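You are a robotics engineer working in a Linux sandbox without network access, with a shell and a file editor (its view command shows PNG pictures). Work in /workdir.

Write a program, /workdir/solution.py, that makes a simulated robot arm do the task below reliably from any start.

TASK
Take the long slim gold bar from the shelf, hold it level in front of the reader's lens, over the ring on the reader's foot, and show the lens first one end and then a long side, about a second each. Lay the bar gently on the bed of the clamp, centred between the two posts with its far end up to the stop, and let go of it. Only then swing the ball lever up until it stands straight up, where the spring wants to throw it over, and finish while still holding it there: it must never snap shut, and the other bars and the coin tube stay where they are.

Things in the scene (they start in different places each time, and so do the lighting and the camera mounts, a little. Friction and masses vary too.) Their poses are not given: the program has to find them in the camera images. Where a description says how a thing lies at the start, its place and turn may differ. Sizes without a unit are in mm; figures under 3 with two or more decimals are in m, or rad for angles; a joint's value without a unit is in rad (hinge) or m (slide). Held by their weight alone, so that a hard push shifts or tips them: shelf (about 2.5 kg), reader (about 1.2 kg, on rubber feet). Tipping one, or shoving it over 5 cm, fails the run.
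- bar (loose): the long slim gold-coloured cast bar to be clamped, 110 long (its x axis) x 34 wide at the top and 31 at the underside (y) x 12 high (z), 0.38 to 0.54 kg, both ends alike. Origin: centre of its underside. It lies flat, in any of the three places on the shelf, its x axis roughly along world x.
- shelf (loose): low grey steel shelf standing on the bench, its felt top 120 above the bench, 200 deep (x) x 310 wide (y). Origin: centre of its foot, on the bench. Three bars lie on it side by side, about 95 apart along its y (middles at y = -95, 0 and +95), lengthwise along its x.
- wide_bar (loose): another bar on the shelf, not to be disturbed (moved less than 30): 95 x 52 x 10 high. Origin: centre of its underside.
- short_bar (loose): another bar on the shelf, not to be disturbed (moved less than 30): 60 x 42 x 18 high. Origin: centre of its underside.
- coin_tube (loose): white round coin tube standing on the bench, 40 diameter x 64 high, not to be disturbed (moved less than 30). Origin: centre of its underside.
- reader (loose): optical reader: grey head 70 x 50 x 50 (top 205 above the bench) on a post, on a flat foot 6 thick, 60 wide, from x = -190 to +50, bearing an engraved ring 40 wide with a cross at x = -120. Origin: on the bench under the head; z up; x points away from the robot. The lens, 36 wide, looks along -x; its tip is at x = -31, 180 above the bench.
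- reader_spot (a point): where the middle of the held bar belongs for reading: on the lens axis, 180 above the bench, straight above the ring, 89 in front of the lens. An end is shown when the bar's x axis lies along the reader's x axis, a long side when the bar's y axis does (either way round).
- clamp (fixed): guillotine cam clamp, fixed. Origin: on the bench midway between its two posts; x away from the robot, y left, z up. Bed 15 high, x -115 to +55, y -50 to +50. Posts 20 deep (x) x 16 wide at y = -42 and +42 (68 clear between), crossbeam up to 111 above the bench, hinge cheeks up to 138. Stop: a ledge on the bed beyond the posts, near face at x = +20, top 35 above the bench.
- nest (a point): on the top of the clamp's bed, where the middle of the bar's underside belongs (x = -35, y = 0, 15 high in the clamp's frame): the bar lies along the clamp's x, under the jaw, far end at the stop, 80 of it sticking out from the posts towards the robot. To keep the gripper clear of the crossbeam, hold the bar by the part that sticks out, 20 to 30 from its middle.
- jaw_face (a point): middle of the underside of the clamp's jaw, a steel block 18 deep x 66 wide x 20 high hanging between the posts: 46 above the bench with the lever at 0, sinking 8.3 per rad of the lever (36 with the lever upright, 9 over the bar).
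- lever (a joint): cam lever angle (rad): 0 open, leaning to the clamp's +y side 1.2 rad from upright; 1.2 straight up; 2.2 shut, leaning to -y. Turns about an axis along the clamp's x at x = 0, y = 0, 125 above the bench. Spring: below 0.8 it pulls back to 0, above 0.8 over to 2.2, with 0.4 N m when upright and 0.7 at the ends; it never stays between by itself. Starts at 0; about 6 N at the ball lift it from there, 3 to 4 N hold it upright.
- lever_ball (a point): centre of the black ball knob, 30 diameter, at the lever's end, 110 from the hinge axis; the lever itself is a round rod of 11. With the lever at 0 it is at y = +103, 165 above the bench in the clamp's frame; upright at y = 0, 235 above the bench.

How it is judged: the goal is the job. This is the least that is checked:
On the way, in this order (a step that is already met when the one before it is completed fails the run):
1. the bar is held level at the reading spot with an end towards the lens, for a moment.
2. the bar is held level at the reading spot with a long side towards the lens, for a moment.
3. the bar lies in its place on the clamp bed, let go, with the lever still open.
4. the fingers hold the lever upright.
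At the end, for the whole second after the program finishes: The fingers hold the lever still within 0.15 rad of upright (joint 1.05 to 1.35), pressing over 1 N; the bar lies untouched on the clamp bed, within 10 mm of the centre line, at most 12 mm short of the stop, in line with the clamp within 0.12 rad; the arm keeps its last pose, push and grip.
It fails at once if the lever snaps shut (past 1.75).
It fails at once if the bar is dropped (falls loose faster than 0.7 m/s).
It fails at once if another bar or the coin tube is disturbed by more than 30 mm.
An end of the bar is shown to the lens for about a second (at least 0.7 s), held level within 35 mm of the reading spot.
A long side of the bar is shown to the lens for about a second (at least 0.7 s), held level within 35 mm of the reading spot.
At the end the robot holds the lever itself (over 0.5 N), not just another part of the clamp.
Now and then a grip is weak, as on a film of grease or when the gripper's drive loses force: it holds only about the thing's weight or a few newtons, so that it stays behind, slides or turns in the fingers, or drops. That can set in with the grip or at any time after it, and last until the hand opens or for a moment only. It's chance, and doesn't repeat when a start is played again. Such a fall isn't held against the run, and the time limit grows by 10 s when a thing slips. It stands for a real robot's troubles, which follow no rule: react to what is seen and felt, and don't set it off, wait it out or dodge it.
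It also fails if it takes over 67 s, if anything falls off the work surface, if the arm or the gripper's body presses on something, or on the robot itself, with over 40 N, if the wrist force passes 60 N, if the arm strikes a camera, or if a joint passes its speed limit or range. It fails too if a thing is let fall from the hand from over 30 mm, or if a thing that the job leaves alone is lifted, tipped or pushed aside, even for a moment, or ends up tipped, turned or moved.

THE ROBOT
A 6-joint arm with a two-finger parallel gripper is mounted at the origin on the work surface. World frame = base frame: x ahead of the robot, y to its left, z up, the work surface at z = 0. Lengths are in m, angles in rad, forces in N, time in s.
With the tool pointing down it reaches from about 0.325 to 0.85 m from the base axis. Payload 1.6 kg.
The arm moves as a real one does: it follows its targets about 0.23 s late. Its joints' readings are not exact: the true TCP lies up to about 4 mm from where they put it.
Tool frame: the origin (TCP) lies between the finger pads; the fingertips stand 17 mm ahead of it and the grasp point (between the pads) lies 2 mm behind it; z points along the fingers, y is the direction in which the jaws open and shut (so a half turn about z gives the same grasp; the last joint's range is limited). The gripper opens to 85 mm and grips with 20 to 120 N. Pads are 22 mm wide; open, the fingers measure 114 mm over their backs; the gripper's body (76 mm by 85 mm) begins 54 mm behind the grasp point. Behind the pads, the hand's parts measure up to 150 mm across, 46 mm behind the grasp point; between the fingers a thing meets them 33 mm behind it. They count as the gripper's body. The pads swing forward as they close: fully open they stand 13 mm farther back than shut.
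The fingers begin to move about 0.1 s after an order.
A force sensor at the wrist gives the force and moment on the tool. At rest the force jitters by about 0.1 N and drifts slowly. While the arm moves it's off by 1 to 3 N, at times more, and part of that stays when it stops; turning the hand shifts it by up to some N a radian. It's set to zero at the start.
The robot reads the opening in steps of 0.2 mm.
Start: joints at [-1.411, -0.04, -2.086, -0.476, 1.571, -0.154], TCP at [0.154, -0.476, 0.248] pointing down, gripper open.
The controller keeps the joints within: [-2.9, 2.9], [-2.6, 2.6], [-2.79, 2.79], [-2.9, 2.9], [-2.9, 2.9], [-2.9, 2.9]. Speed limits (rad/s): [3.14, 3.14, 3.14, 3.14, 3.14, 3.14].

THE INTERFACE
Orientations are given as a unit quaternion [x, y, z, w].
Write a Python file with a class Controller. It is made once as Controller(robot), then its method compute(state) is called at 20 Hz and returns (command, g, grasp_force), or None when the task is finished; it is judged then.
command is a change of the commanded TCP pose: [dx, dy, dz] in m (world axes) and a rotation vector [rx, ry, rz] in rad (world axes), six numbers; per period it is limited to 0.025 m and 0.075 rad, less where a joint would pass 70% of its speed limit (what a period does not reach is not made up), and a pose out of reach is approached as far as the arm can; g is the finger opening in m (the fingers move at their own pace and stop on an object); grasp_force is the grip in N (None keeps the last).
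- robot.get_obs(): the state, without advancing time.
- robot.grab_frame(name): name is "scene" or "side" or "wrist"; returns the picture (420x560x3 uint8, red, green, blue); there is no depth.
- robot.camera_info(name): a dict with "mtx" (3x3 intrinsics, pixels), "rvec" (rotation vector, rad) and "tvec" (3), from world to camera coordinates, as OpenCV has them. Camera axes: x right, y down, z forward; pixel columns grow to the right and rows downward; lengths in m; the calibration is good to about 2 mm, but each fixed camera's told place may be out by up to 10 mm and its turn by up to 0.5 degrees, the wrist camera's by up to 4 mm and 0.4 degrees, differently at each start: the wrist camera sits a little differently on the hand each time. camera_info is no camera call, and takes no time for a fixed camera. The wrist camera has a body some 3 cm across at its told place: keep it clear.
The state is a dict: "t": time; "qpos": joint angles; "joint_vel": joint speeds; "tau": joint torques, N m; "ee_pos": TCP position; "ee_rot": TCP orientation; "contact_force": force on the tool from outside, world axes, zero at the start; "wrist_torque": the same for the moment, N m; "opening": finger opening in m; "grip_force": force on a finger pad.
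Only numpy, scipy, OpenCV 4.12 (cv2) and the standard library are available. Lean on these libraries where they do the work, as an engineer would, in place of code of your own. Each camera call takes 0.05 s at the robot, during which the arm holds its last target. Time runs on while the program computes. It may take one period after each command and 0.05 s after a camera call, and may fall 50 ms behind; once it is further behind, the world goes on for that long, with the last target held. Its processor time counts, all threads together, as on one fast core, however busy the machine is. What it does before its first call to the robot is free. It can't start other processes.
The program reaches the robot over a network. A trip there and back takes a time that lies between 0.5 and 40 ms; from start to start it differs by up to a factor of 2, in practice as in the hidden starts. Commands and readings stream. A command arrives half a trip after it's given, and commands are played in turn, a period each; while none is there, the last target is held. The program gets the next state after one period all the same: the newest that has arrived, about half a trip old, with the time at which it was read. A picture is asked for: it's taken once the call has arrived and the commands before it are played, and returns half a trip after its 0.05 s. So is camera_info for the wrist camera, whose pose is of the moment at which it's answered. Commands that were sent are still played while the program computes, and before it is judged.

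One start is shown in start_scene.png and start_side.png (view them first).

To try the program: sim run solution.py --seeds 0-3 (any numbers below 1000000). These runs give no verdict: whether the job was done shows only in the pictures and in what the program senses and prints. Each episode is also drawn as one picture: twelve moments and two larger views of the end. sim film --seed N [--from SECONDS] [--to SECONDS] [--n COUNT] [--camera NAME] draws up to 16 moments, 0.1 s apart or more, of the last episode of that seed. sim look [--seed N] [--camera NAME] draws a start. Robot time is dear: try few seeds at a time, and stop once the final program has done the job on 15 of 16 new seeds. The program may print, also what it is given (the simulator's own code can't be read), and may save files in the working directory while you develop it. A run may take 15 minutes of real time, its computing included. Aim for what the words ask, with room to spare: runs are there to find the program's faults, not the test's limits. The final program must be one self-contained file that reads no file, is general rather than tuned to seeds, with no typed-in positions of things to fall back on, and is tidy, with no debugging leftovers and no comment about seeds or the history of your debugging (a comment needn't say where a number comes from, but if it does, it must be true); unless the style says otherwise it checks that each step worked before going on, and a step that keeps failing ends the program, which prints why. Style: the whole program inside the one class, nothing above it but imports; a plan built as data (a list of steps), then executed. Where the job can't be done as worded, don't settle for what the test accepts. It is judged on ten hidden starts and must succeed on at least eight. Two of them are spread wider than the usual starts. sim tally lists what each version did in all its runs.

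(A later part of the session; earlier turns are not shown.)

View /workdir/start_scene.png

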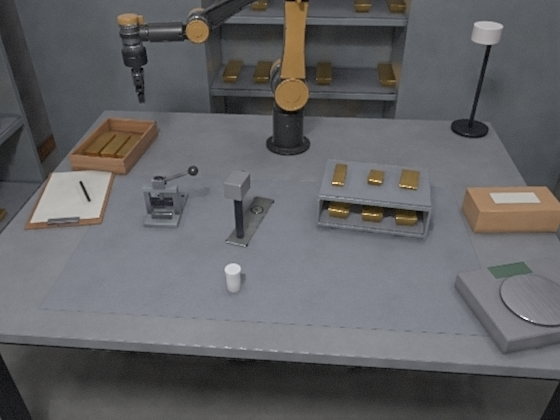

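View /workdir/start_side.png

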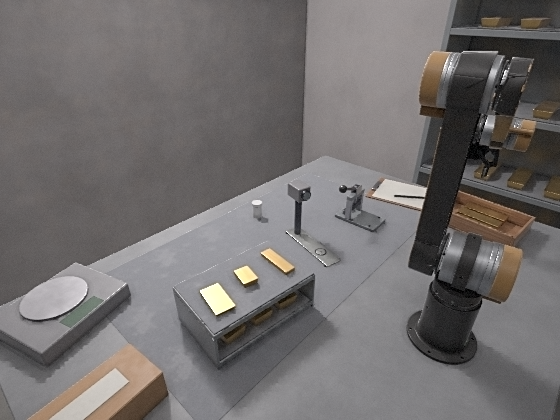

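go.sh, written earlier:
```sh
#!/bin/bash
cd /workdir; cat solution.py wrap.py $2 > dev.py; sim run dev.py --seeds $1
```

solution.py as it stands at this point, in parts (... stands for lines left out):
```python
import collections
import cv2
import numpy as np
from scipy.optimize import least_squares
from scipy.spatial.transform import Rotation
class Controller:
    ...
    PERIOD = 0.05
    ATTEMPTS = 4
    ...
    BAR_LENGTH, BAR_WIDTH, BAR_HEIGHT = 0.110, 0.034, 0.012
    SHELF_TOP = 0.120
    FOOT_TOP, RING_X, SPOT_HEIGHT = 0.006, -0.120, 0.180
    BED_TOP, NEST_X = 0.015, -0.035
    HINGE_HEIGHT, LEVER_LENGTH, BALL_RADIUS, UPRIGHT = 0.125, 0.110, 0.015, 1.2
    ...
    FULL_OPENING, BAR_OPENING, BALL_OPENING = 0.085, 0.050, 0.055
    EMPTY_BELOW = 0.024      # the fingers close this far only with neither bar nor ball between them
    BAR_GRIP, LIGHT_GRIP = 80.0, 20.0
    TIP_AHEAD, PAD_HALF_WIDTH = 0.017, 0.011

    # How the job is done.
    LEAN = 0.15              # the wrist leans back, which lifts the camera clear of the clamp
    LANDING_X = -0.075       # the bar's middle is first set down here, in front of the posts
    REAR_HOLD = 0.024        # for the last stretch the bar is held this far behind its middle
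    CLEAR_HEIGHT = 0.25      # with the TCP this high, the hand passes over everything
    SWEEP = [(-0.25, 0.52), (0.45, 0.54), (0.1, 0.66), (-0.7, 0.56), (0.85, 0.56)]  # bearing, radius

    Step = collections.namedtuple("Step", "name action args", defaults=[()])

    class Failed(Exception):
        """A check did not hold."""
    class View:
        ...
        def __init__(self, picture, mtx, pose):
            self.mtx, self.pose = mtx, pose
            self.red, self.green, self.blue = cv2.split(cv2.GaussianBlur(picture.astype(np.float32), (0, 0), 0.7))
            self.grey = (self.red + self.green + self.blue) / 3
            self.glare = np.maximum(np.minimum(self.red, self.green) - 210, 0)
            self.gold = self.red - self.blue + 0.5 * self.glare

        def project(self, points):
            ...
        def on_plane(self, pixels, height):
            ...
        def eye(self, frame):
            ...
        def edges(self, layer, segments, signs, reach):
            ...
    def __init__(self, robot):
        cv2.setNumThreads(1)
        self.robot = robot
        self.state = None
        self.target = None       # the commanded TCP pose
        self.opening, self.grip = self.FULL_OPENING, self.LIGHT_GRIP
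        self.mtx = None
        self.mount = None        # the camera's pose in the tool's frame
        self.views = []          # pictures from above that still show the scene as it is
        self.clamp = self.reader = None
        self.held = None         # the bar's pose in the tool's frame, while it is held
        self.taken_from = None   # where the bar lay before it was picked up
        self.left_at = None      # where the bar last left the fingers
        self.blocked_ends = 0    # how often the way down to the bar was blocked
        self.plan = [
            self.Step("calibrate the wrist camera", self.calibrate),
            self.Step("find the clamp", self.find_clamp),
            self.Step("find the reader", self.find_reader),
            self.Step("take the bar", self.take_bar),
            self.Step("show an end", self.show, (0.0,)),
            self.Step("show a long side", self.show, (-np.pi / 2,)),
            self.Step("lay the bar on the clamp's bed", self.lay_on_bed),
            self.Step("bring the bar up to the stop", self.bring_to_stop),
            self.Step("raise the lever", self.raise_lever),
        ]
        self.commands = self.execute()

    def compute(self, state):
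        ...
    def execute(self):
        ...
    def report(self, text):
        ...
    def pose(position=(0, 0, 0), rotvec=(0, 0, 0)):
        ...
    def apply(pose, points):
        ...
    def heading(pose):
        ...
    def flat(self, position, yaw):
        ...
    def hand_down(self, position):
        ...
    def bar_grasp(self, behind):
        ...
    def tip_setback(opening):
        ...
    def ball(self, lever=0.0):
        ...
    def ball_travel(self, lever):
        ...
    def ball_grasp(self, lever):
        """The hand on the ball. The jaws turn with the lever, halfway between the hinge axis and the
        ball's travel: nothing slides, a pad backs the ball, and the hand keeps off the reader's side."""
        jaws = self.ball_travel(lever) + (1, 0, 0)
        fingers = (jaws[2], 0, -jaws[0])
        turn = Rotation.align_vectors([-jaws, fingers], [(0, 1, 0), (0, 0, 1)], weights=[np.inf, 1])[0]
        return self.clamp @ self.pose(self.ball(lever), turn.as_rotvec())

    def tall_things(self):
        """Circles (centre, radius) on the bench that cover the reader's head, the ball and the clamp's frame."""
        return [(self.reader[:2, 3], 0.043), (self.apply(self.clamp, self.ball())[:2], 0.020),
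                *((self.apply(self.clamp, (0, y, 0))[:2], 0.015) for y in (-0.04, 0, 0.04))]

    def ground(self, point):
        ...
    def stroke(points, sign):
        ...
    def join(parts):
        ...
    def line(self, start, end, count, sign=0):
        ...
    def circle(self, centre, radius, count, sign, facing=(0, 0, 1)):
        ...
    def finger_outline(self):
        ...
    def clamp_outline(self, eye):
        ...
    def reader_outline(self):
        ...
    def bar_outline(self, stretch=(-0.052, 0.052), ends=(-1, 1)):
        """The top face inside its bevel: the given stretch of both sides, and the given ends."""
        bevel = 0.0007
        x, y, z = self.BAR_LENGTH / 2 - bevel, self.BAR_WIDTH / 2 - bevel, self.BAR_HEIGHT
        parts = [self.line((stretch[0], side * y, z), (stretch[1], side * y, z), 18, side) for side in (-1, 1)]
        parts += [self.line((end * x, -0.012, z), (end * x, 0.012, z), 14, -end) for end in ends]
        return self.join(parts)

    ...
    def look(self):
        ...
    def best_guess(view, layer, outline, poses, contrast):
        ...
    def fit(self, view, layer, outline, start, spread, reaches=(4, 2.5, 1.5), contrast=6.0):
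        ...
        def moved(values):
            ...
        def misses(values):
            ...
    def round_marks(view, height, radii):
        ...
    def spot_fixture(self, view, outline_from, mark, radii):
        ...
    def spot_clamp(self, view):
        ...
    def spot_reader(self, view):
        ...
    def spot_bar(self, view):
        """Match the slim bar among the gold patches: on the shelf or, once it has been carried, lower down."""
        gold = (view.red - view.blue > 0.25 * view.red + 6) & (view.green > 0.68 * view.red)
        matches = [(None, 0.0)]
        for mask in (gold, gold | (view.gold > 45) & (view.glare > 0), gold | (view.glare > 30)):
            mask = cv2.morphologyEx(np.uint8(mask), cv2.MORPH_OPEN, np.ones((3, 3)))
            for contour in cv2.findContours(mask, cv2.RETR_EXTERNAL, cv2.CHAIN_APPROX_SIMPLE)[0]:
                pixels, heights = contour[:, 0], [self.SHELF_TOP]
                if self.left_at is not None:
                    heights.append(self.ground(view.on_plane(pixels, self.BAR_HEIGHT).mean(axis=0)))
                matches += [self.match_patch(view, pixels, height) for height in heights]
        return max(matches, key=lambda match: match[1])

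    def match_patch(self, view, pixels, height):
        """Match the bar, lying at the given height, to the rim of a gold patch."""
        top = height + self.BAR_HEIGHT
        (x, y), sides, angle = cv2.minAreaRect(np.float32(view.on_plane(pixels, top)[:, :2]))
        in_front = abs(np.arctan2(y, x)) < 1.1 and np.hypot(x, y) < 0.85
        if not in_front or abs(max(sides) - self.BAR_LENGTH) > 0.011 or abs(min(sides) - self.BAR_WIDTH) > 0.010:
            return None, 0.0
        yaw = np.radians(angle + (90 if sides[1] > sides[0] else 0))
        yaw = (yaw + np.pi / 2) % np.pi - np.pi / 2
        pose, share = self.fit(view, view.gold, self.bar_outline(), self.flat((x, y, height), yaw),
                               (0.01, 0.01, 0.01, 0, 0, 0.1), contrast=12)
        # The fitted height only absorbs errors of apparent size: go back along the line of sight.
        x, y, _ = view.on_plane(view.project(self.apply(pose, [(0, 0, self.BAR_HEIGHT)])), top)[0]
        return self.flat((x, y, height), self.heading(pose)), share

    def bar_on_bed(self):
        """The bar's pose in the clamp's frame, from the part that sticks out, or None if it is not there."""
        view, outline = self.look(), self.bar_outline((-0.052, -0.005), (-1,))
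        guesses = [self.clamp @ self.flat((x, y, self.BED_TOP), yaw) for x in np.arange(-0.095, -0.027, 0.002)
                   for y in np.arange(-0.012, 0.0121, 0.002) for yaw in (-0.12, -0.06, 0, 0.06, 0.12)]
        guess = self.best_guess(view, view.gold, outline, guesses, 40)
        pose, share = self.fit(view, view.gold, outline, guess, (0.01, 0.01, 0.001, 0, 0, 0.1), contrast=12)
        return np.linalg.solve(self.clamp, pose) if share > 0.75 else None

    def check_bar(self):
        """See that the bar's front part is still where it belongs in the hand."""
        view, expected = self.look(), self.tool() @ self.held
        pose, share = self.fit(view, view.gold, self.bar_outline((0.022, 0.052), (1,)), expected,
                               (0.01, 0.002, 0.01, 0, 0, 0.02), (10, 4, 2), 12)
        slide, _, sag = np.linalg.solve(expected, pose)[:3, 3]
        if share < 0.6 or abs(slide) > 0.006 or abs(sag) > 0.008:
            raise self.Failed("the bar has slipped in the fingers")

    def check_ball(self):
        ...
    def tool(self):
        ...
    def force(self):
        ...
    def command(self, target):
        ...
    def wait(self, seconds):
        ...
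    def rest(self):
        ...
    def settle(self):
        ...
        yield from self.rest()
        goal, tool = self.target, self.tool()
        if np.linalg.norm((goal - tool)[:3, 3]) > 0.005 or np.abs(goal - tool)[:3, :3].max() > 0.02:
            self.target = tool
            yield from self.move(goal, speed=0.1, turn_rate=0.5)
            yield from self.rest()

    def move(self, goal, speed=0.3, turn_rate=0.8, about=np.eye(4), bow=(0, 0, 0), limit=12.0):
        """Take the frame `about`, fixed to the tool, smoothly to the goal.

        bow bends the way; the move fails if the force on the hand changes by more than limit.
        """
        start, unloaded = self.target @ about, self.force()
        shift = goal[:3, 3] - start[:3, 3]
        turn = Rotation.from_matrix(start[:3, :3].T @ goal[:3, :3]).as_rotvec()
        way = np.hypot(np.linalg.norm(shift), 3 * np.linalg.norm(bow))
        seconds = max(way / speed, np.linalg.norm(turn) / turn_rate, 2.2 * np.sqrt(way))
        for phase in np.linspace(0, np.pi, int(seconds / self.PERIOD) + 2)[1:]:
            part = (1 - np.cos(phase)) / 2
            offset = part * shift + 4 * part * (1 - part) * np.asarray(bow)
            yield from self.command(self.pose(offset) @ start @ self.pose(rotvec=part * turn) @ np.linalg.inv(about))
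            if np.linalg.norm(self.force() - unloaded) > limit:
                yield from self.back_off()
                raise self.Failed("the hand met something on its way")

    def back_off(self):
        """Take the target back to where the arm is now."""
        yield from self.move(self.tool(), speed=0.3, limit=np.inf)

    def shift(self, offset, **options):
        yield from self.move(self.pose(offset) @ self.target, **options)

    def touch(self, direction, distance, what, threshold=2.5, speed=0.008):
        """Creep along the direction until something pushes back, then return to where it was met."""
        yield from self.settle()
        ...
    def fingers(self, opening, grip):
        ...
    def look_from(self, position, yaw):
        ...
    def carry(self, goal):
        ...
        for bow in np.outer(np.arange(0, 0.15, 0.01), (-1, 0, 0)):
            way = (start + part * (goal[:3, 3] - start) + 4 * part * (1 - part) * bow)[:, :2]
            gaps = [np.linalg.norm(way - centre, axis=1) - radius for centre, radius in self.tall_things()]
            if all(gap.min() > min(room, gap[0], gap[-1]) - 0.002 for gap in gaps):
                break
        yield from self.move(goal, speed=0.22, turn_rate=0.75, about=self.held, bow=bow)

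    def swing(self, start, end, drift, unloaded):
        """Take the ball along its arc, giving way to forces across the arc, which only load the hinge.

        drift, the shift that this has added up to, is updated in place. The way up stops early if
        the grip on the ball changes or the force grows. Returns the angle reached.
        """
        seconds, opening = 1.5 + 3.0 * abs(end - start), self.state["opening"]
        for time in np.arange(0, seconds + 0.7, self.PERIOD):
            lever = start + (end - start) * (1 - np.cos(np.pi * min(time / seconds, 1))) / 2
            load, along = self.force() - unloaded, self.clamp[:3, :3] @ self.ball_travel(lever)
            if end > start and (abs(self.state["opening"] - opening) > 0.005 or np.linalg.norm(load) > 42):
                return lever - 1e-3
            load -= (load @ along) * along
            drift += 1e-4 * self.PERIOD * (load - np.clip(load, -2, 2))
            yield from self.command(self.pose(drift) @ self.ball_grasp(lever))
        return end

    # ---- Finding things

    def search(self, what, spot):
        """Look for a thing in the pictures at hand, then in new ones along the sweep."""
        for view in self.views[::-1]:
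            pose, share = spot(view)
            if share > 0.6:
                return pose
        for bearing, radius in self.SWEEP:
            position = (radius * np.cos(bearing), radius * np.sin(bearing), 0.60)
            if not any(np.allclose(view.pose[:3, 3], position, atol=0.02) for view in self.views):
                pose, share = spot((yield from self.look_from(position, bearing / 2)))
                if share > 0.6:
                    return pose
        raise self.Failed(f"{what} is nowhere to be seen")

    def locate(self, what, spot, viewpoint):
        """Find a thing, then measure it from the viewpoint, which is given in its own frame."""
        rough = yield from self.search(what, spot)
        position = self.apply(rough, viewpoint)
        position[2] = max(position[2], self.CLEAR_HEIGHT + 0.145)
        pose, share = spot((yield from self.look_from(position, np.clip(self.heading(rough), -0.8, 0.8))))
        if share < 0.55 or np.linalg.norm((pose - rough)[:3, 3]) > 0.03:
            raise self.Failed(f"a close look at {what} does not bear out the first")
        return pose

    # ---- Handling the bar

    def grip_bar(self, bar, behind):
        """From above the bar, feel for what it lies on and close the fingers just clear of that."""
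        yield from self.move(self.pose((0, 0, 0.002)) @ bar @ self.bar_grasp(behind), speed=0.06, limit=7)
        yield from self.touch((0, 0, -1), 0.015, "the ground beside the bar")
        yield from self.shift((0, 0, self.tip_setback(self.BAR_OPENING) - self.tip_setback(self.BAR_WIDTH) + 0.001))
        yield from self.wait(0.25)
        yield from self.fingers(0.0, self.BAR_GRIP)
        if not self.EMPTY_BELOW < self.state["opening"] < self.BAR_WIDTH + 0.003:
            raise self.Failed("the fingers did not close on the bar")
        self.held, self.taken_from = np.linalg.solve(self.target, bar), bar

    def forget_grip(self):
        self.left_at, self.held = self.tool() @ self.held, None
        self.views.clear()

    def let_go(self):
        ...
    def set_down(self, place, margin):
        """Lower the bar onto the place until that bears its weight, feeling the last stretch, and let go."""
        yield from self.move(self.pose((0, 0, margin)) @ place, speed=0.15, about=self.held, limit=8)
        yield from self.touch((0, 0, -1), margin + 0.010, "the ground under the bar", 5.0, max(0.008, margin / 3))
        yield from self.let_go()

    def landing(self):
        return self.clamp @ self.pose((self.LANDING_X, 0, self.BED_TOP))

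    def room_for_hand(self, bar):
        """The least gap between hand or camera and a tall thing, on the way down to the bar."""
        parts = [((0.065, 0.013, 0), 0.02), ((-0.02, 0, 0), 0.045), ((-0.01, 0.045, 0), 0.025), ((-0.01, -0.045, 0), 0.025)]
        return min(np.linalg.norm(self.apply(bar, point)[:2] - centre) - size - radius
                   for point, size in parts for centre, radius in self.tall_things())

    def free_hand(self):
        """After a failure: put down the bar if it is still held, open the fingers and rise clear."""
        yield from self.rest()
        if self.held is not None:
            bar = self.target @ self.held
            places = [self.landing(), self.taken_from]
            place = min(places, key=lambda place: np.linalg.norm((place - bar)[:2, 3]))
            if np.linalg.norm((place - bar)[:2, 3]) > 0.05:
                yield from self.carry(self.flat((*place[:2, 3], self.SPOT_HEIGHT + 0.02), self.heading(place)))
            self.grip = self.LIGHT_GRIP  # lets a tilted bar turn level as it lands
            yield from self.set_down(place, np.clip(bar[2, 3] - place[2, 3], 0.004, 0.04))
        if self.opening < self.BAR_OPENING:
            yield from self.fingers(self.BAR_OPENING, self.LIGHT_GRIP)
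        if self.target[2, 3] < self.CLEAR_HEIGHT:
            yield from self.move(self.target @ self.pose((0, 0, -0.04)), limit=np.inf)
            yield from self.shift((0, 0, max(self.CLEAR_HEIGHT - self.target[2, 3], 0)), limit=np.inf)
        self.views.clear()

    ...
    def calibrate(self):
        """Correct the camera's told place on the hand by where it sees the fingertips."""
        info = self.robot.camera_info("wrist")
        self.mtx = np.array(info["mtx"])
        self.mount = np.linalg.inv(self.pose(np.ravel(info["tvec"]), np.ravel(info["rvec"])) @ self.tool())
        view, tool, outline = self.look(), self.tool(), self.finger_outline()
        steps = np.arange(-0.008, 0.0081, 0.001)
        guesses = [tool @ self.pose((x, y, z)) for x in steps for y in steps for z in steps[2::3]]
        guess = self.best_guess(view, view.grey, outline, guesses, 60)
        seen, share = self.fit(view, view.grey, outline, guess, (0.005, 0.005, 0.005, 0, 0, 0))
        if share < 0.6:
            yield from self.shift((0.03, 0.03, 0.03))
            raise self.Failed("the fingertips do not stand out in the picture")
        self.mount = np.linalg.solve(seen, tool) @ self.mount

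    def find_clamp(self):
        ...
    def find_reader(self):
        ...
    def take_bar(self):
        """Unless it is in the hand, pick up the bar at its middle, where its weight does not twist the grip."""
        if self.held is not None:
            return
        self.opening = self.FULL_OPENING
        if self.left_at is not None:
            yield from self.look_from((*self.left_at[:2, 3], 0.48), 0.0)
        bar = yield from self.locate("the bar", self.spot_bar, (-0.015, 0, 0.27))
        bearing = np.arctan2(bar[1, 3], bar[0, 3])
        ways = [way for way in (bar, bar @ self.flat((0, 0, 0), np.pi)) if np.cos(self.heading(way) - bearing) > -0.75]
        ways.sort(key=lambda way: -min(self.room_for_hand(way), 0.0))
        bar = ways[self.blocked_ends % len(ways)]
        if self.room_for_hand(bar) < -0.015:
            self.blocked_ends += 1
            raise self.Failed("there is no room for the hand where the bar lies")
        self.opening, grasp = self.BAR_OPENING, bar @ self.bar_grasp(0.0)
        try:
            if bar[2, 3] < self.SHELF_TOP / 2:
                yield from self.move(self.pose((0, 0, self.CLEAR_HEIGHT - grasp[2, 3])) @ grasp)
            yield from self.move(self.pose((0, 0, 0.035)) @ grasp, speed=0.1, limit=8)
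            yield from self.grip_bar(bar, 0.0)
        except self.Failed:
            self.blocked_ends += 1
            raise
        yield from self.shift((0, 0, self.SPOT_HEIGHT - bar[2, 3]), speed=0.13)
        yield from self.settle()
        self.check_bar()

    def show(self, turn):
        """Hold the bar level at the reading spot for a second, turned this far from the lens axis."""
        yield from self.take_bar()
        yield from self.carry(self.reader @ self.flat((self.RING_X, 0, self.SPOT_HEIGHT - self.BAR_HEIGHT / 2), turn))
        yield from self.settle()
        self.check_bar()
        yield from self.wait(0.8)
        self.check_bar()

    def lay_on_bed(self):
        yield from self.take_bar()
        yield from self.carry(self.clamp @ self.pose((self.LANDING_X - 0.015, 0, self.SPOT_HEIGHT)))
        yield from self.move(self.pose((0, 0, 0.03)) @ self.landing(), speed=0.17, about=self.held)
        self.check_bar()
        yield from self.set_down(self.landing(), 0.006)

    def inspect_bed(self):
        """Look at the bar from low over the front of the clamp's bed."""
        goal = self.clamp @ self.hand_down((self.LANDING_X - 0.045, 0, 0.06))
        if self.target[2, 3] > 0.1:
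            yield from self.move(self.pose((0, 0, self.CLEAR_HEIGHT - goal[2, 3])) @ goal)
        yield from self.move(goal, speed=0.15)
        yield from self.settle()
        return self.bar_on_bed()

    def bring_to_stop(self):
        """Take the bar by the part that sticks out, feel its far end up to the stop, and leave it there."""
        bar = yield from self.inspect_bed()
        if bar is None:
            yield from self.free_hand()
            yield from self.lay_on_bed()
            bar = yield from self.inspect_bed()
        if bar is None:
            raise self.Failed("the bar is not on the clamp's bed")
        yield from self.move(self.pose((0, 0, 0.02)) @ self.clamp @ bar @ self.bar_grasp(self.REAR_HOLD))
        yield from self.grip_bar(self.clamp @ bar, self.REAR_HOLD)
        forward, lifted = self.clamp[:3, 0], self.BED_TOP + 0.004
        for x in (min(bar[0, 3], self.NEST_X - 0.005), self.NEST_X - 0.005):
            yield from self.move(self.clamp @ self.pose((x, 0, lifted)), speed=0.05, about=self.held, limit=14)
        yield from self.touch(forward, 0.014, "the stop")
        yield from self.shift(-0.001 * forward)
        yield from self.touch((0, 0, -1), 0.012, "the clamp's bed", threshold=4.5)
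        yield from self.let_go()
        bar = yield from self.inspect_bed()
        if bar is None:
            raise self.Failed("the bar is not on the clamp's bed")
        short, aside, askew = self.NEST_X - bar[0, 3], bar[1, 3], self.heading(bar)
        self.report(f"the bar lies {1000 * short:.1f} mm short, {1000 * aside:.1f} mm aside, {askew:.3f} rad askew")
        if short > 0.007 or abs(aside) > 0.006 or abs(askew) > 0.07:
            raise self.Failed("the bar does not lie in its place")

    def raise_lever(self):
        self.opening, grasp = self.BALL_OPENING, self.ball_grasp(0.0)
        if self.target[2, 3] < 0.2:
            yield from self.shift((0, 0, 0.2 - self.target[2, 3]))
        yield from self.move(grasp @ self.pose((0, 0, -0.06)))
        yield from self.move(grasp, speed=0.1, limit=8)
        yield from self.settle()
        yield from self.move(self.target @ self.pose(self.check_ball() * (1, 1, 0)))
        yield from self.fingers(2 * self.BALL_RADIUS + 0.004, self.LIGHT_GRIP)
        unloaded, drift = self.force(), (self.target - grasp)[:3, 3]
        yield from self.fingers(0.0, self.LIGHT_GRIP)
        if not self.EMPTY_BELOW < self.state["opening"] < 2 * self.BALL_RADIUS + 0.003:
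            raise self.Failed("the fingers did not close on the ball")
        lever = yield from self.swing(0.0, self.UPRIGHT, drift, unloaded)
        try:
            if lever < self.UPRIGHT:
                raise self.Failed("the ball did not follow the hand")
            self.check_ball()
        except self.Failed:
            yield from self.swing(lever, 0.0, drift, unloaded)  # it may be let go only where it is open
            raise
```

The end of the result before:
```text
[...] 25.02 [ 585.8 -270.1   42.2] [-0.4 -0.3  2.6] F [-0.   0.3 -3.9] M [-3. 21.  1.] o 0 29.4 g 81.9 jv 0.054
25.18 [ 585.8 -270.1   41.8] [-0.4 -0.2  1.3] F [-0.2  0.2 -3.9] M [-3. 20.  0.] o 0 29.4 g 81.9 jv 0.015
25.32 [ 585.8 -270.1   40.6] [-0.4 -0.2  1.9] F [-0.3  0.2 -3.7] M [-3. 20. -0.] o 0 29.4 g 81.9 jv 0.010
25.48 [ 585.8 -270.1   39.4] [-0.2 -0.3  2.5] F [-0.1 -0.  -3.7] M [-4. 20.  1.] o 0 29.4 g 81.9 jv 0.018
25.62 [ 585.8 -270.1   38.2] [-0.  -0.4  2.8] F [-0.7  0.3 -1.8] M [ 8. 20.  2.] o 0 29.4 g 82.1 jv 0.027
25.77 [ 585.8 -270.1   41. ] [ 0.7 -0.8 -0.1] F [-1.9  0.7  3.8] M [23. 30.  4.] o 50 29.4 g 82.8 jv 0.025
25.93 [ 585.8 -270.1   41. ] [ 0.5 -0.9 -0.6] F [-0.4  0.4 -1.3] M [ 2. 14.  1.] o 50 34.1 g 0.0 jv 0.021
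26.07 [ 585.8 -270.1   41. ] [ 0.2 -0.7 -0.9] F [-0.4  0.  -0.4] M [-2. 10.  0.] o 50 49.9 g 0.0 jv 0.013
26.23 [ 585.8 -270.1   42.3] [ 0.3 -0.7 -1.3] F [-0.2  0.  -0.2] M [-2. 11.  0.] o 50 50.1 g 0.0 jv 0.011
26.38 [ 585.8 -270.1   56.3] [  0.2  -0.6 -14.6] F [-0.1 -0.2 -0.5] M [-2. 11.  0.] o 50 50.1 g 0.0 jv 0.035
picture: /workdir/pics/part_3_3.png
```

```bash
cd /workdir; python3 - <<'E'
s=open('solution.py').read()
def rep(a,b):
    global s
    assert s.count(a)==1,(a,s.count(a)); s=s.replace(a,b)
rep("self.gold = self.red - self.blue + 0.5 * self.glare","self.gold = np.minimum(self.red - self.blue + 0.5 * self.glare, 55)  # capped, to hide highlights")
rep('''        """The top face inside its bevel: the given stretch of both sides, and the given ends."""
        bevel = 0.0007
        x, y, z = self.BAR_LENGTH / 2 - bevel, self.BAR_WIDTH / 2 - bevel, self.BAR_HEIGHT
''','''        """The rim of the top face: the given stretch of both sides, and the given ends."""
        bevel = 0.0003
        x, y, z = self.BAR_LENGTH / 2 - bevel, self.BAR_WIDTH / 2 - bevel, self.BAR_HEIGHT
''')
s=s.replace("contrast=12)","contrast=9)").replace("(10, 4, 2), 12)","(10, 4, 2), 9)").replace("guesses, 40)","guesses, 25)")
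rep("if share < 0.6 or abs(slide) > 0.006 or abs(sag) > 0.008:","if share < 0.55 or abs(slide) > 0.006 or abs(sag) > 0.009:")
rep("yield from self.set_down(self.landing(), 0.006)","yield from self.set_down(self.landing(), 0.009)")
rep("5.0, max(0.008, margin / 3))","5.0, max(0.010, margin / 2.5))")
# swing
a=s.index("    def swing(");b=s.index("    # ---- Finding things")
s=s[:a]+'''    def swing(self, end, unloaded, limit):
        """Take the ball along its arc, giving way to forces across the arc, which only load the hinge."""
        start, clamp = self.lever, self.clamp[:3, :3]
        drift, seconds = (self.target - self.ball_grasp(start))[:3, 3], 1.2 + 3.0 * abs(end - start)
        for time in np.arange(0, seconds + 0.7, self.PERIOD):
            self.lever = start + (end - start) * (1 - np.cos(np.pi * min(time / seconds, 1))) / 2
            load, along = self.force() - unloaded, clamp @ self.ball_travel(self.lever)
            load -= (load @ along) * along
            drift += 1e-4 * self.PERIOD * (load - np.clip(load, -2, 2))
            yield from self.command(self.pose(drift) @ self.ball_grasp(self.lever))
            if self.state["opening"] < self.EMPTY_BELOW:
                raise self.Failed("the ball has left the fingers")
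            if np.linalg.norm(load) > limit:
                raise self.Failed("the lever binds")

'''+s[b:]
a=s.index("        unloaded, drift = self.force(), (self.target - grasp)")
s=s[:a]+'''        self.lever, unloaded = 0.0, self.force()
        yield from self.fingers(0.0, self.LIGHT_GRIP)
        if not self.EMPTY_BELOW < self.state["opening"] < 2 * self.BALL_RADIUS + 0.003:
            raise self.Failed("the fingers did not close on the ball")
        try:
            yield from self.swing(self.UPRIGHT, unloaded, limit=42)
            self.check_ball()
        except self.Failed:
            if self.state["opening"] > self.EMPTY_BELOW:  # the ball may be let go only with the lever open
                yield from self.swing(0.0, unloaded, limit=np.inf)
            raise
'''
rep("        self.blocked_ends = 0    # how often the way down to the bar was blocked\n","        self.failed_grasps = 0\n        self.lever = 0.0         # the angle to which the hand has taken the lever\n")
# search / locate
a=s.index("    def search(");b=s.index("    # ---- Handling the bar")
s=s[:a]+'''    def search(self, what, spot):
        """Look for a thing in the pictures at hand, then in new ones along the sweep. Returns pose and picture."""
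        for view in self.views[::-1]:
            pose, share = spot(view)
            if share > 0.6:
                return pose, view
        for bearing, radius in self.SWEEP:
            position = (radius * np.cos(bearing), radius * np.sin(bearing), 0.60)
            if not any(np.allclose(view.pose[:3, 3], position, atol=0.02) for view in self.views):
                view = yield from self.look_from(position, bearing / 2)
                pose, share = spot(view)
                if share > 0.6:
                    return pose, view
        raise self.Failed(f"{what} is nowhere to be seen")

    def locate(self, what, spot, viewpoint):
        """Find a thing and measure it from near the viewpoint, which is given in its own frame."""
        rough, view = yield from self.search(what, spot)
        position = self.apply(rough, viewpoint)
        position[2] = max(position[2], self.CLOSE_LOOK_HEIGHT)
        if np.linalg.norm(view.pose[:3, 3] - position) < 0.06:
            return rough
        pose, share = spot((yield from self.look_from(position, np.clip(self.heading(rough), -0.8, 0.8))))
        if share < 0.55 or np.linalg.norm((pose - rough)[:3, 3]) > 0.03:
            raise self.Failed(f"a close look at {what} does not bear out the first")
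        return pose

'''+s[b:]
rep("    SWEEP =","    CLOSE_LOOK_HEIGHT = 0.40  # of the camera, with the TCP at about that clear height\n    SWEEP =")
a=s.index("    def room_for_hand(");b=s.index("    def free_hand(")
s=s[:a]+'''    def hand_fits(self, bar):
        """Whether hand and camera can come down on the bar past the tall things."""
        tall = self.tall_things()
        parts = [((-0.015, 0, 0), 0.045, tall), ((-0.008, 0.045, 0), 0.025, tall), ((-0.008, -0.045, 0), 0.025, tall),
                 ((0.065, 0.013, 0), 0.018, tall[:2])]  # the camera stays above the clamp's frame
        return all(np.linalg.norm(self.apply(bar, point)[:2] - centre) > size + radius
                   for point, size, things in parts for centre, radius in things)

'''+s[b:]
a=s.index("        self.opening = self.FULL_OPENING\n        if self.left_at");b=s.index("        yield from self.shift((0, 0, self.SPOT_HEIGHT - bar[2, 3])")
s=s[:a]+'''        self.opening = self.FULL_OPENING
        if self.left_at is not None:
            yield from self.look_from((self.left_at[0, 3] - 0.03, self.left_at[1, 3], self.CLOSE_LOOK_HEIGHT), 0.0)
        bar = yield from self.locate("the bar", self.spot_bar, (0, 0, 0))
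        bearing = np.arctan2(bar[1, 3], bar[0, 3])
        ways = [way for way in (bar, bar @ self.flat((0, 0, 0), np.pi))  # the last joint cannot face the base
                if self.hand_fits(way) and np.cos(self.heading(way) - bearing) > -0.75]
        if not ways:
            raise self.Failed("there is no room for the hand where the bar lies")
        bar = ways[self.failed_grasps % len(ways)]
        self.opening, grasp = self.BAR_OPENING, bar @ self.bar_grasp(0.0)
        try:
            if bar[2, 3] < self.SHELF_TOP / 2:
                yield from self.move(self.pose((0, 0, self.CLEAR_HEIGHT - grasp[2, 3])) @ grasp)
            yield from self.move(self.pose((0, 0, 0.03)) @ grasp, speed=0.12, limit=8)
            yield from self.grip_bar(bar, 0.0)
        except self.Failed:
            self.failed_grasps += 1
            raise
'''+s[b:]
open('solution.py','w').write(s)
E
cat > inj.py <<'E'

# development only: force the fingers open once, at a chosen moment, to exercise the recovery
_Logged = Controller
class Controller(_Logged):
    def compute(s,st):
        out=super().compute(st)
        done=[t for t,x in s._txt if x=='done: '+WHEN[0]]
        if WHEN[0]=='grip':
            if s.held is not None and not hasattr(s,'_tg'): s._tg=st['t']
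            done=[s._tg] if hasattr(s,'_tg') else []
        if out is not None and done and 0<=st['t']-done[0]-WHEN[1]<WHEN[2]: return out[0],WHEN[3],out[2]
        return out
E
(cat inj.py; echo "WHEN=('grip',0.0,0.7,0.04)") > i1.py; ./go.sh 5 i1.py
(cat inj.py; echo "WHEN=('show an end',1.2,0.4,0.04)") > i2.py; ./go.sh 7 i2.py
```

```text
seed 5: ran (54.93 s, 0.75 s of it while the program computed)
  peaks (forces smoothed over 0.04 s; joint_speed as a share of its limit): {'wrist_N': 16.06, 'joint_speed': 0.49}
  printed:
      0.1 s  done: calibrate the wrist camera   | rate [ 0.4 -0.2 -1.3] 1.00
      4.2 s  done: find the clamp   | clamp 0.96; clamp 0.82; at [ 0.553 -0.211] 0.09
      5.8 s  done: find the reader   | reader 0.98; reader 1.00; at [0.585 0.007] 0.02
     13.6 s  could not take the bar: the bar has left the fingers   | bar 0.00; bar 0.00; bar 0.00; bar 1.00; bar 1.00; at [0.454 0.315] -0.56
     21.0 s  done: take the bar   | bar 1.00; at [0.454 0.314] -0.56; _bar [ 0.6 -0.2 -0.9] 1.00
     23.9 s  done: show an end   | _bar [ 0.9 -0.1  3. ] 0.94; _bar [0.7 0.  0.3] 1.00
     27.3 s  done: show a long side   | _bar [ 0.5 -0.1 -2.4] 1.00; _bar [ 0.5 -0.1 -2.4] 1.00
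     33.3 s  done: lay the bar on the clamp's bed   | _bar [0.8 0.1 1.4] 1.00
     42.6 s  the bar lies 0.8 mm short, -0.9 mm aside, 0.003 rad askew   | _bed [-0.1  0.9  1.9] 1.00; _bed [1.2 1.1 3.4] 1.00
     42.6 s  done: bring the bar up to the stop   | 
     53.6 s  done: raise the lever   | ball [-2.3  1.   2.4] 0.85; ball [-1.   0.4  2.7] 0.83
    /workdir/d/s_214395_438.pkl
seed 5 drawn, picture: /workdir/pics/film_22_5.png
1 run
seed 7: ran (60.92 s, 0.85 s of it while the program computed)
  peaks (forces smoothed over 0.04 s; joint_speed as a share of its limit): {'wrist_N': 15.7, 'joint_speed': 0.49}
  printed:
      0.1 s  done: calibrate the wrist camera   | rate [ 0.9 -0.2 -1.1] 1.00
      4.3 s  done: find the clamp   | clamp 1.00; clamp 0.86; at [ 0.58  -0.233] 0.01
      6.1 s  done: find the reader   | reader 0.85; reader 1.00; at [ 0.703 -0.066] -0.17
     14.0 s  done: take the bar   | bar 0.00; bar 0.00; bar 0.00; bar 1.00; bar 1.00; at [0.516 0.397] -0.39; _bar [ 1.3 -0.1 -1. ] 1.00
     17.4 s  done: show an end   | _bar [ 0.9  0.  -4.2] 1.00; _bar [ 0.9  0.  -4.2] 1.00
     19.3 s  could not show a long side: the bar has left the fingers   | 
     33.6 s  done: show a long side   | bar 1.00; at [ 0.594 -0.038] -1.24; _bar [ 0.1  0.3 -0.5] 1.00; _bar [ 0.1  0.4 -1.1] 1.00; _bar [ 0.1  0.4 -1. ] 1.00
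     39.6 s  done: lay the bar on the clamp's bed   | _bar [-0.  -0.  -1.6] 1.00
     48.7 s  the bar lies 0.8 mm short, -0.5 mm aside, 0.003 rad askew   | _bed [ 0.1  1.  -0.7] 1.00; _bed [-0.8 -0.5  0.8] 1.00
     48.7 s  done: bring the bar up to the stop   | 
     59.6 s  done: raise the lever   | ball [-1.6 -0.   1.5] 0.85; ball [-0.4  0.3  1.5] 0.79
    /workdir/d/s_214486_419.pkl
seed 7 drawn, picture: /workdir/pics/film_23_7.png
1 run
```

View /workdir/pics/film_23_7.png

```bash
cd /workdir; sim film --seed 7 --from 15.5 --to 34 --n 16 --camera side
```

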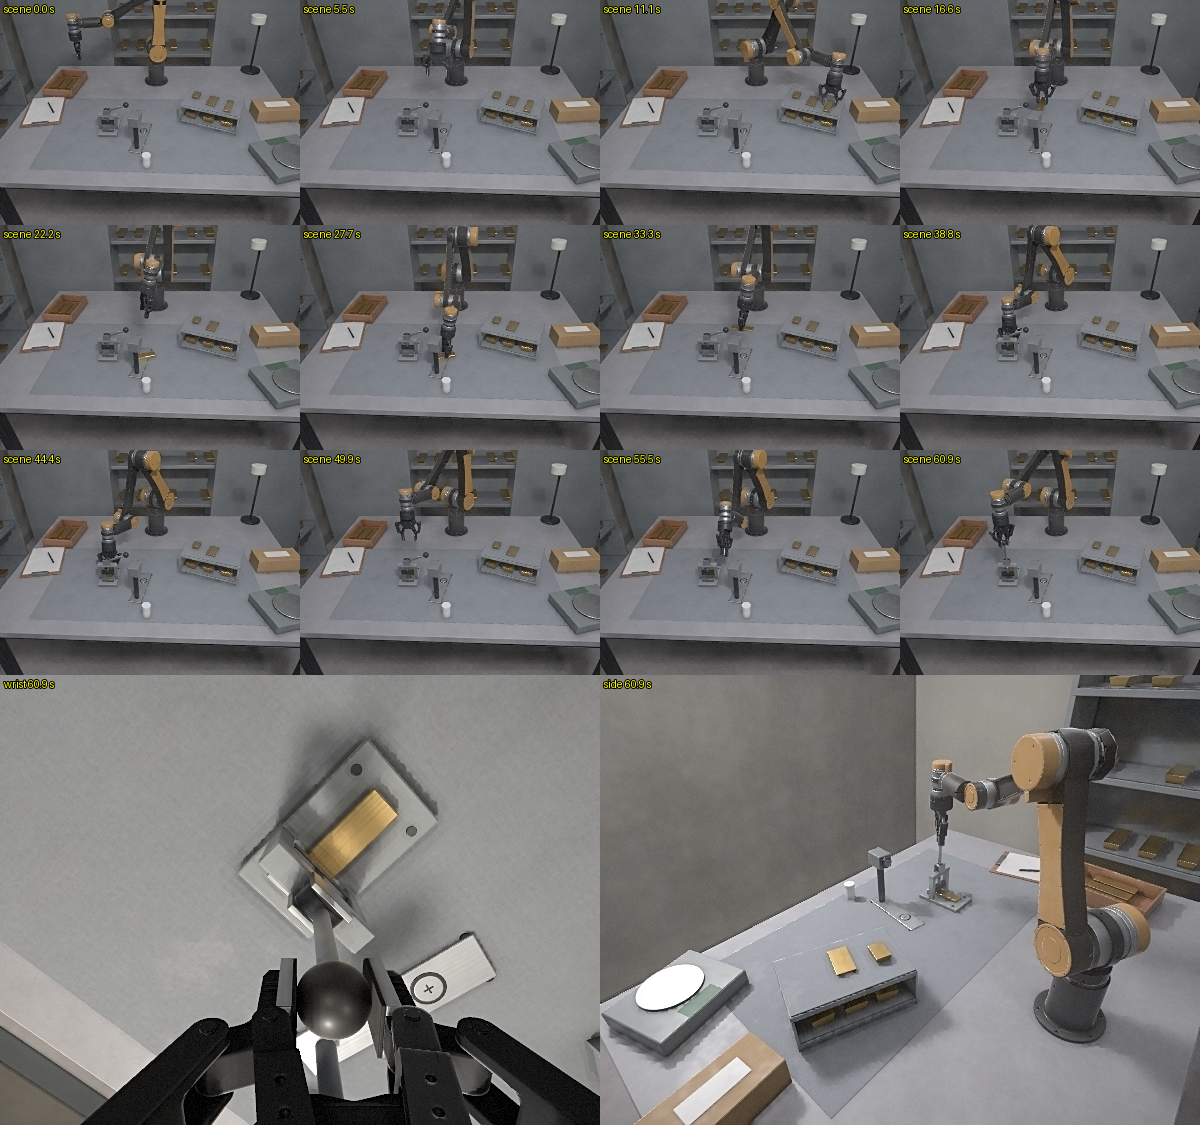

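```text
picture: /workdir/pics/part_4_7.png
```

View /workdir/pics/part_4_7.png

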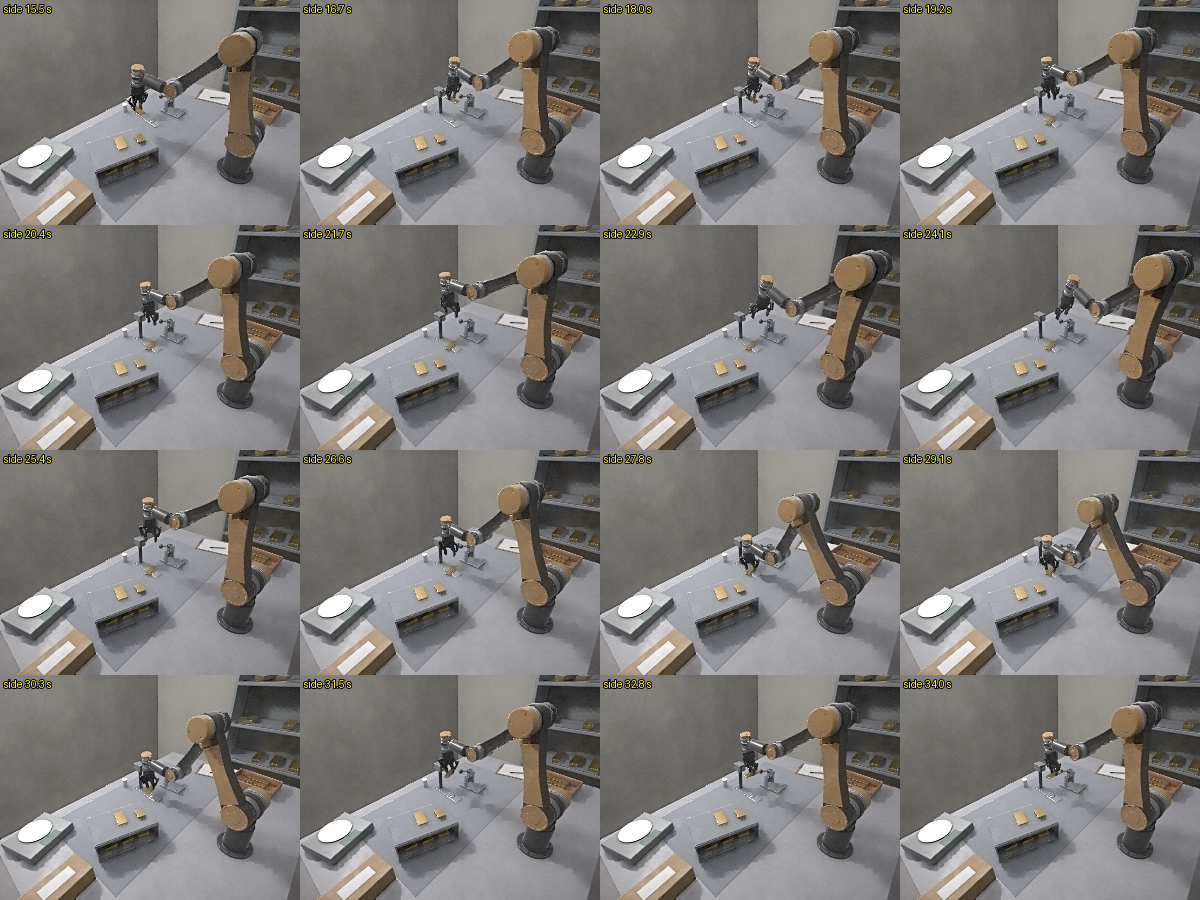

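```bash
cd /workdir; python3 - <<'E'
s=open('solution.py').read()
def rep(a,b):
    global s
    assert s.count(a)==1,(a,s.count(a)); s=s.replace(a,b)
rep("fingers = (jaws[2], 0, -jaws[0])","fingers = (jaws[2], 0.2 * jaws[2], -jaws[0])")
rep("view.green > 0.68 * view.red","view.green > 0.6 * view.red")
rep('''        """See that the bar's front part is still where it belongs in the hand."""''',
'''        """See that the bar's front part is still in place in the hand; failing a clear picture, feel it."""''')
rep('''        if share < 0.55 or abs(slide) > 0.006 or abs(sag) > 0.009:
            raise self.Failed("the bar has slipped in the fingers")
''','''        shifted = abs(self.state["opening"] - self.held_opening) > 0.0003
        if (abs(slide) > 0.006 or abs(sag) > 0.009) if share > 0.6 else shifted:
            raise self.Failed("the bar has slipped in the fingers")
        if shifted:
            self.report(f"the bar has shifted in the fingers ({-1000 * sag:.0f} mm down) but is still held")
''')
rep("        self.held, self.taken_from = np.linalg.solve(self.target, bar), bar\n","        self.held, self.held_opening, self.taken_from = np.linalg.solve(self.target, bar), self.state[\"opening\"], bar\n")
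rep("        self.taken_from = None ","        self.held_opening = None\n        self.taken_from = None ")
rep("about=np.eye(4), bow=(0, 0, 0), limit=12.0):","about=np.eye(4), bow=(0, 0, 0), limit=12.0, ease=2.2):")
rep("bow bends the way; the move fails if the force on the hand changes by more than limit.","bow bends the way, and ease bounds the acceleration. The move fails, and backs off, if the\n        force on the hand changes by more than limit.")
rep("2.2 * np.sqrt(way))","ease * np.sqrt(way))")
rep("                yield from self.back_off()\n","                yield from self.move(self.tool(), limit=np.inf, ease=0)\n")
a=s.index("    def back_off(");b=s.index("    def shift(");s=s[:a]+s[b:]
rep('''        self.left_at, self.held = self.tool() @ self.held, None
''','''        if self.held is not None:
            self.left_at, self.held = self.tool() @ self.held, None
''')
rep('''        """Correct the camera's told place on the hand by where it sees the fingertips."""
''','''        """Correct the camera's told place on the hand by where it sees the fingertips."""
        yield from self.rest()
''')
a=s.index("    def hand_fits(");b=s.index("    def free_hand(")
s=s[:a]+'''    def hand_fits(self, bar):
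        """Whether hand and camera can come down on the bar, and lift it, past the tall things."""
        tall = self.tall_things()
        parts = [((-0.015, 0, 0), 0.048, tall),                                   # the gripper's body
                 *(((-0.008, y, 0), 0.028, tall) for y in (-0.045, 0.045)),       # its knuckles
                 *(((x, 0, 0), 0.020, tall[:2]) for x in (-0.042, 0.042)),        # the bar's ends
                 ((0.065, 0.013, 0), 0.024, tall[:2])]                            # the camera
        return all(np.linalg.norm(self.apply(bar, point)[:2] - centre) > size + radius
                   for point, size, things in parts for centre, radius in things)

'''+s[b:]
rep("np.cos(self.heading(way) - bearing) > -0.75","np.cos(self.heading(way) - bearing) > -0.45")
a=s.index("    def show(");b=s.index("    def raise_lever(")
s=s[:a]+'''    def show(self, turn):
        """Hold the bar level at the reading spot for a second, turned this far from the lens axis."""
        yield from self.take_bar()
        spot = self.reader @ self.pose((self.RING_X, 0, self.SPOT_HEIGHT - self.BAR_HEIGHT / 2))
        if np.linalg.norm((self.apply(self.clamp, self.ball()) - spot[:3, 3])[:2]) < 0.085:
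            spot[2, 3] = self.CARRY_HEIGHT  # the lever's ball is within the bar's sweep: pass over it
        side = 1 if self.heading(np.linalg.solve(spot, self.target @ self.held)) > 0.3 else -1
        yield from self.carry(spot @ self.flat((0, 0, 0), side * turn))
        yield from self.settle()
        self.check_bar()
        yield from self.wait(0.8)
        self.check_bar()

    def lay_on_bed(self):
        yield from self.take_bar()
        yield from self.carry(self.clamp @ self.pose((self.LANDING_X - 0.015, 0, self.CARRY_HEIGHT)))
        yield from self.move(self.pose((0, 0, 0.03)) @ self.landing(), speed=0.17, about=self.held)
        self.check_bar()
        yield from self.set_down(self.landing(), 0.009)

    def bring_to_stop(self):
        """Look at the bar on the clamp's bed, and move it up until it is seen to lie in its place."""
        for _ in range(self.ATTEMPTS):
            viewpoint = self.clamp @ self.hand_down((self.LANDING_X - 0.045, 0, 0.06))
            if self.target[2, 3] > 0.1:
                yield from self.move(self.pose((0, 0, self.CLEAR_HEIGHT - viewpoint[2, 3])) @ viewpoint)
            yield from self.move(viewpoint, speed=0.15)
            yield from self.settle()
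            bar = self.bar_on_bed()
            if bar is None:
                self.report("the bar is not on the clamp's bed")
                yield from self.free_hand()
                yield from self.lay_on_bed()
                continue
            short, aside, askew = self.NEST_X - bar[0, 3], bar[1, 3], self.heading(bar)
            self.report(f"the bar lies {1000 * short:.1f} mm short, {1000 * aside:.1f} mm aside, {askew:.3f} rad askew")
            if short < 0.006 and abs(aside) < 0.006 and abs(askew) < 0.06:
                return
            yield from self.move_up(bar)
        raise self.Failed("the bar does not come to lie in its place")

'''+s[b:]
rep("    def free_hand(",'''    def move_up(self, bar):
        """Take the bar, given in the clamp's frame, by the part that sticks out, and feel it up to the stop."""
        yield from self.move(self.pose((0, 0, 0.02)) @ self.clamp @ bar @ self.bar_grasp(self.REAR_HOLD))
        yield from self.grip_bar(self.clamp @ bar, self.REAR_HOLD)
        forward, near_stop = self.clamp[:3, 0], self.NEST_X - 0.005
        try:
            for x in (min(bar[0, 3], near_stop), near_stop):
                goal = self.clamp @ self.pose((x, 0, self.BED_TOP + 0.004))
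                yield from self.move(goal, speed=0.05, about=self.held, limit=14)
            yield from self.touch(forward, 0.012, "the stop")
            yield from self.shift(-0.001 * forward)
            yield from self.touch((0, 0, -1), 0.008, "the clamp's bed", threshold=4.5)
        except self.Failed as why:
            self.report(f"{why}; leaving the bar on the bed for another look")
        yield from self.let_go()

    def free_hand(''')
rep("(-np.pi / 2,)),","(np.pi / 2,)),")
rep("    CLEAR_HEIGHT = 0.25 ","    CARRY_HEIGHT = 0.185     # of the bar's underside: just above the lever's ball\n    CLEAR_HEIGHT = 0.25 ")
rep("self.SPOT_HEIGHT + 0.02)","self.CARRY_HEIGHT)")
rep("yield from self.shift((0, 0, self.SPOT_HEIGHT - bar[2, 3]), speed=0.13)","yield from self.shift((0, 0, self.CARRY_HEIGHT - bar[2, 3]), speed=0.13)")
rep('''"""Circles (centre, radius) on the bench that cover the reader's head, the ball and the clamp's frame."""''','''"""Circles (centre, radius) that cover the reader's head, the ball and, last, the lower clamp's frame."""''')
open('solution.py','w').write(s)
E
cat > i3.py <<'E'

# development only: pretend once that the bar slipped at the reader
_Logged = Controller
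class Controller(_Logged):
    n=0
    def check_bar(s):
        s.n+=1
        if s.n==2: raise s.Failed("INJECTED slip")
        super().check_bar()
E
cat > i4.py <<'E'

# development only: lose the bar while sliding it up, then lose the ball early in the swing
_Logged = Controller
class Controller(_Logged):
    def compute(s,st):
        out=super().compute(st)
        if out is None: return out
        if s.held is not None and s.held[0,3]>0.015 and not hasattr(s,'_a'): s._a=st['t']
        if hasattr(s,'_a') and 0.8<st['t']-s._a<4.5 and s.held is not None: return out[0],0.04,out[2]
        return out
    def check_ball(s):
        if s.lever>1 and not hasattr(s,'_b'): s._b=1; raise s.Failed("INJECTED ball")
        return super().check_ball()
E
./go.sh 8 i3.py; ./go.sh 9 i4.py; (cat inj.py; echo "WHEN=('show a long side',1.6,0.4,0.04)") > i2.py; ./go.sh 10 i2.py
```

```text
seed 8: ran (58.98 s, 1.03 s of it while the program computed)
  peaks (forces smoothed over 0.04 s; joint_speed as a share of its limit): {'wrist_N': 19.77, 'joint_speed': 0.53}
  printed:
      0.3 s  done: calibrate the wrist camera   | rate [ 0.6 -0.5 -1. ] 0.92
      4.5 s  done: find the clamp   | clamp 0.79; clamp 0.75; at [ 0.485 -0.31 ] -0.24
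      6.7 s  done: find the reader   | reader 0.18; reader 1.00; reader 1.00; at [0.65  0.116] 0.20
     14.5 s  done: take the bar   | bar 0.00; bar 0.00; bar 0.00; bar 0.81; bar 1.00; at [0.403 0.339] 0.18; _bar [ 0.8 -0.4  0.8] 1.00
     16.2 s  could not show an end: INJECTED slip   | 
     18.4 s  could not show an end: the bar has left the fingers   | 
     28.6 s  done: show an end   | bar 1.00; at [0.402 0.338] 0.15; _bar [ 1.1 -0.2  0.9] 1.00; _bar [ 0.8 -0.2 -1.8] 1.00; _bar [ 0.8 -0.2 -1.8] 1.00
     32.1 s  done: show a long side   | _bar [ 1.1 -0.2 -1.3] 1.00; _bar [ 1.2 -0.2 -1.3] 1.00
     37.8 s  done: lay the bar on the clamp's bed   | _bar [ 0.9 -0.2  0.2] 1.00
     38.8 s  the bar lies 39.0 mm short, -1.7 mm aside, -0.008 rad askew   | _bed [-1.   0.3 -1.3] 1.00
     46.7 s  the bar lies 1.2 mm short, -1.3 mm aside, -0.005 rad askew   | _bed [0.8 0.7 0.6] 1.00
     46.7 s  done: bring the bar up to the stop   | 
     57.7 s  done: raise the lever   | ball [-1.5  1.   0.2] 0.90; ball [-2.1  0.2  2.3] 0.94
    /workdir/d/s_214671_184.pkl
seed 8 drawn, picture: /workdir/pics/film_24_8.png
1 run
seed 9: ran (77.13 s, 0.88 s of it while the program computed)
  peaks (forces smoothed over 0.04 s; joint_speed as a share of its limit): {'wrist_N': 19.28, 'joint_speed': 0.46}
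  printed:
      0.3 s  done: calibrate the wrist camera   | rate [ 0.8 -0.5 -0.9] 1.00
      4.4 s  done: find the clamp   | clamp 0.93; clamp 0.83; at [ 0.639 -0.162] 0.20
      6.1 s  done: find the reader   | reader 0.90; reader 1.00; at [0.702 0.054] -0.12
     13.2 s  could not take the bar: the bar has left the fingers   | bar 0.00; bar 0.00; bar 0.00; bar 1.00; bar 1.00; at [0.488 0.282] 0.17
     21.0 s  done: take the bar   | bar 1.00; at [0.488 0.281] 0.17; _bar [-0.1  0.5  1.1] 1.00
     23.5 s  done: show an end   | _bar [0.4 0.7 1.9] 1.00; _bar [0.4 0.7 1.9] 1.00
     26.9 s  done: show a long side   | _bar [-0.4 -0.4 -3.2] 1.00; _bar [-0.4 -0.3 -3.4] 1.00
     33.3 s  done: lay the bar on the clamp's bed   | _bar [0.5 0.5 3.3] 1.00
     34.2 s  the bar lies 38.6 mm short, -1.0 mm aside, -0.002 rad askew   | _bed [1.4 1.  1.5] 1.00
     40.2 s  the stop was not felt where it should be; leaving the bar on the bed for another look   | 
     42.0 s  the bar lies 9.3 mm short, 0.6 mm aside, 0.001 rad askew   | _bed [0.7 0.6 3.2] 1.00
     49.6 s  the bar lies 1.2 mm short, 0.0 mm aside, 0.002 rad askew   | _bed [0.8 0.  4. ] 1.00
     49.6 s  done: bring the bar up to the stop   | 
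     66.0 s  could not raise the lever: INJECTED ball   | ball [-2.2  1.1  0.8] 0.88
     75.8 s  done: raise the lever   | ball [-2.3  1.   0.8] 0.88; ball [0.4 0.5 0.6] 0.71
    /workdir/d/s_214791_101.pkl
seed 9 drawn, picture: /workdir/pics/film_25_9.png
1 run
seed 10: ran (66.13 s, 0.55 s of it while the program computed)
  peaks (forces smoothed over 0.04 s; joint_speed as a share of its limit): {'wrist_N': 19.1, 'joint_speed': 0.38}
  printed:
      0.3 s  done: calibrate the wrist camera   | rate [ 1.3 -0.6 -1.2] 1.00
      4.5 s  done: find the clamp   | clamp 0.89; clamp 0.96; at [ 0.587 -0.315] -0.09
      6.2 s  done: find the reader   | reader 1.00; reader 1.00; at [ 0.619 -0.053] 0.18
     12.7 s  done: take the bar   | bar 0.00; bar 0.00; bar 0.72; bar 1.00; at [0.417 0.213] -0.02; _bar [0.8 0.2 0.7] 1.00
     14.6 s  could not show an end: the bar has slipped in the fingers   | _bar [ 1.8  2.3 11.5] 1.00
     31.4 s  could not show an end: the bar has slipped in the fingers   | bar 0.89; at [ 0.514 -0.309] -0.08; _bar [-0.6  0.4  2.4] 1.00; _bar [ 0.4  2.7 13.7] 1.00
     48.1 s  could not show an end: the bar has slipped in the fingers   | bar 0.88; at [ 0.512 -0.308] -0.08; _bar [-0.5  0.3  2.4] 1.00; _bar [ 0.5  2.7 13.7] 1.00
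     64.8 s  could not show an end: the bar has slipped in the fingers   | bar 0.83; at [ 0.512 -0.308] -0.08; _bar [-0.5  0.4  2.4] 1.00; _bar [ 0.5  2.7 13.7] 1.00
     64.8 s  giving up after 4 attempts to show an end: the bar has slipped in the fingers   | 
    /workdir/d/s_214885_663.pkl
seed 10 drawn, picture: /workdir/pics/film_26_10.png
1 run
```

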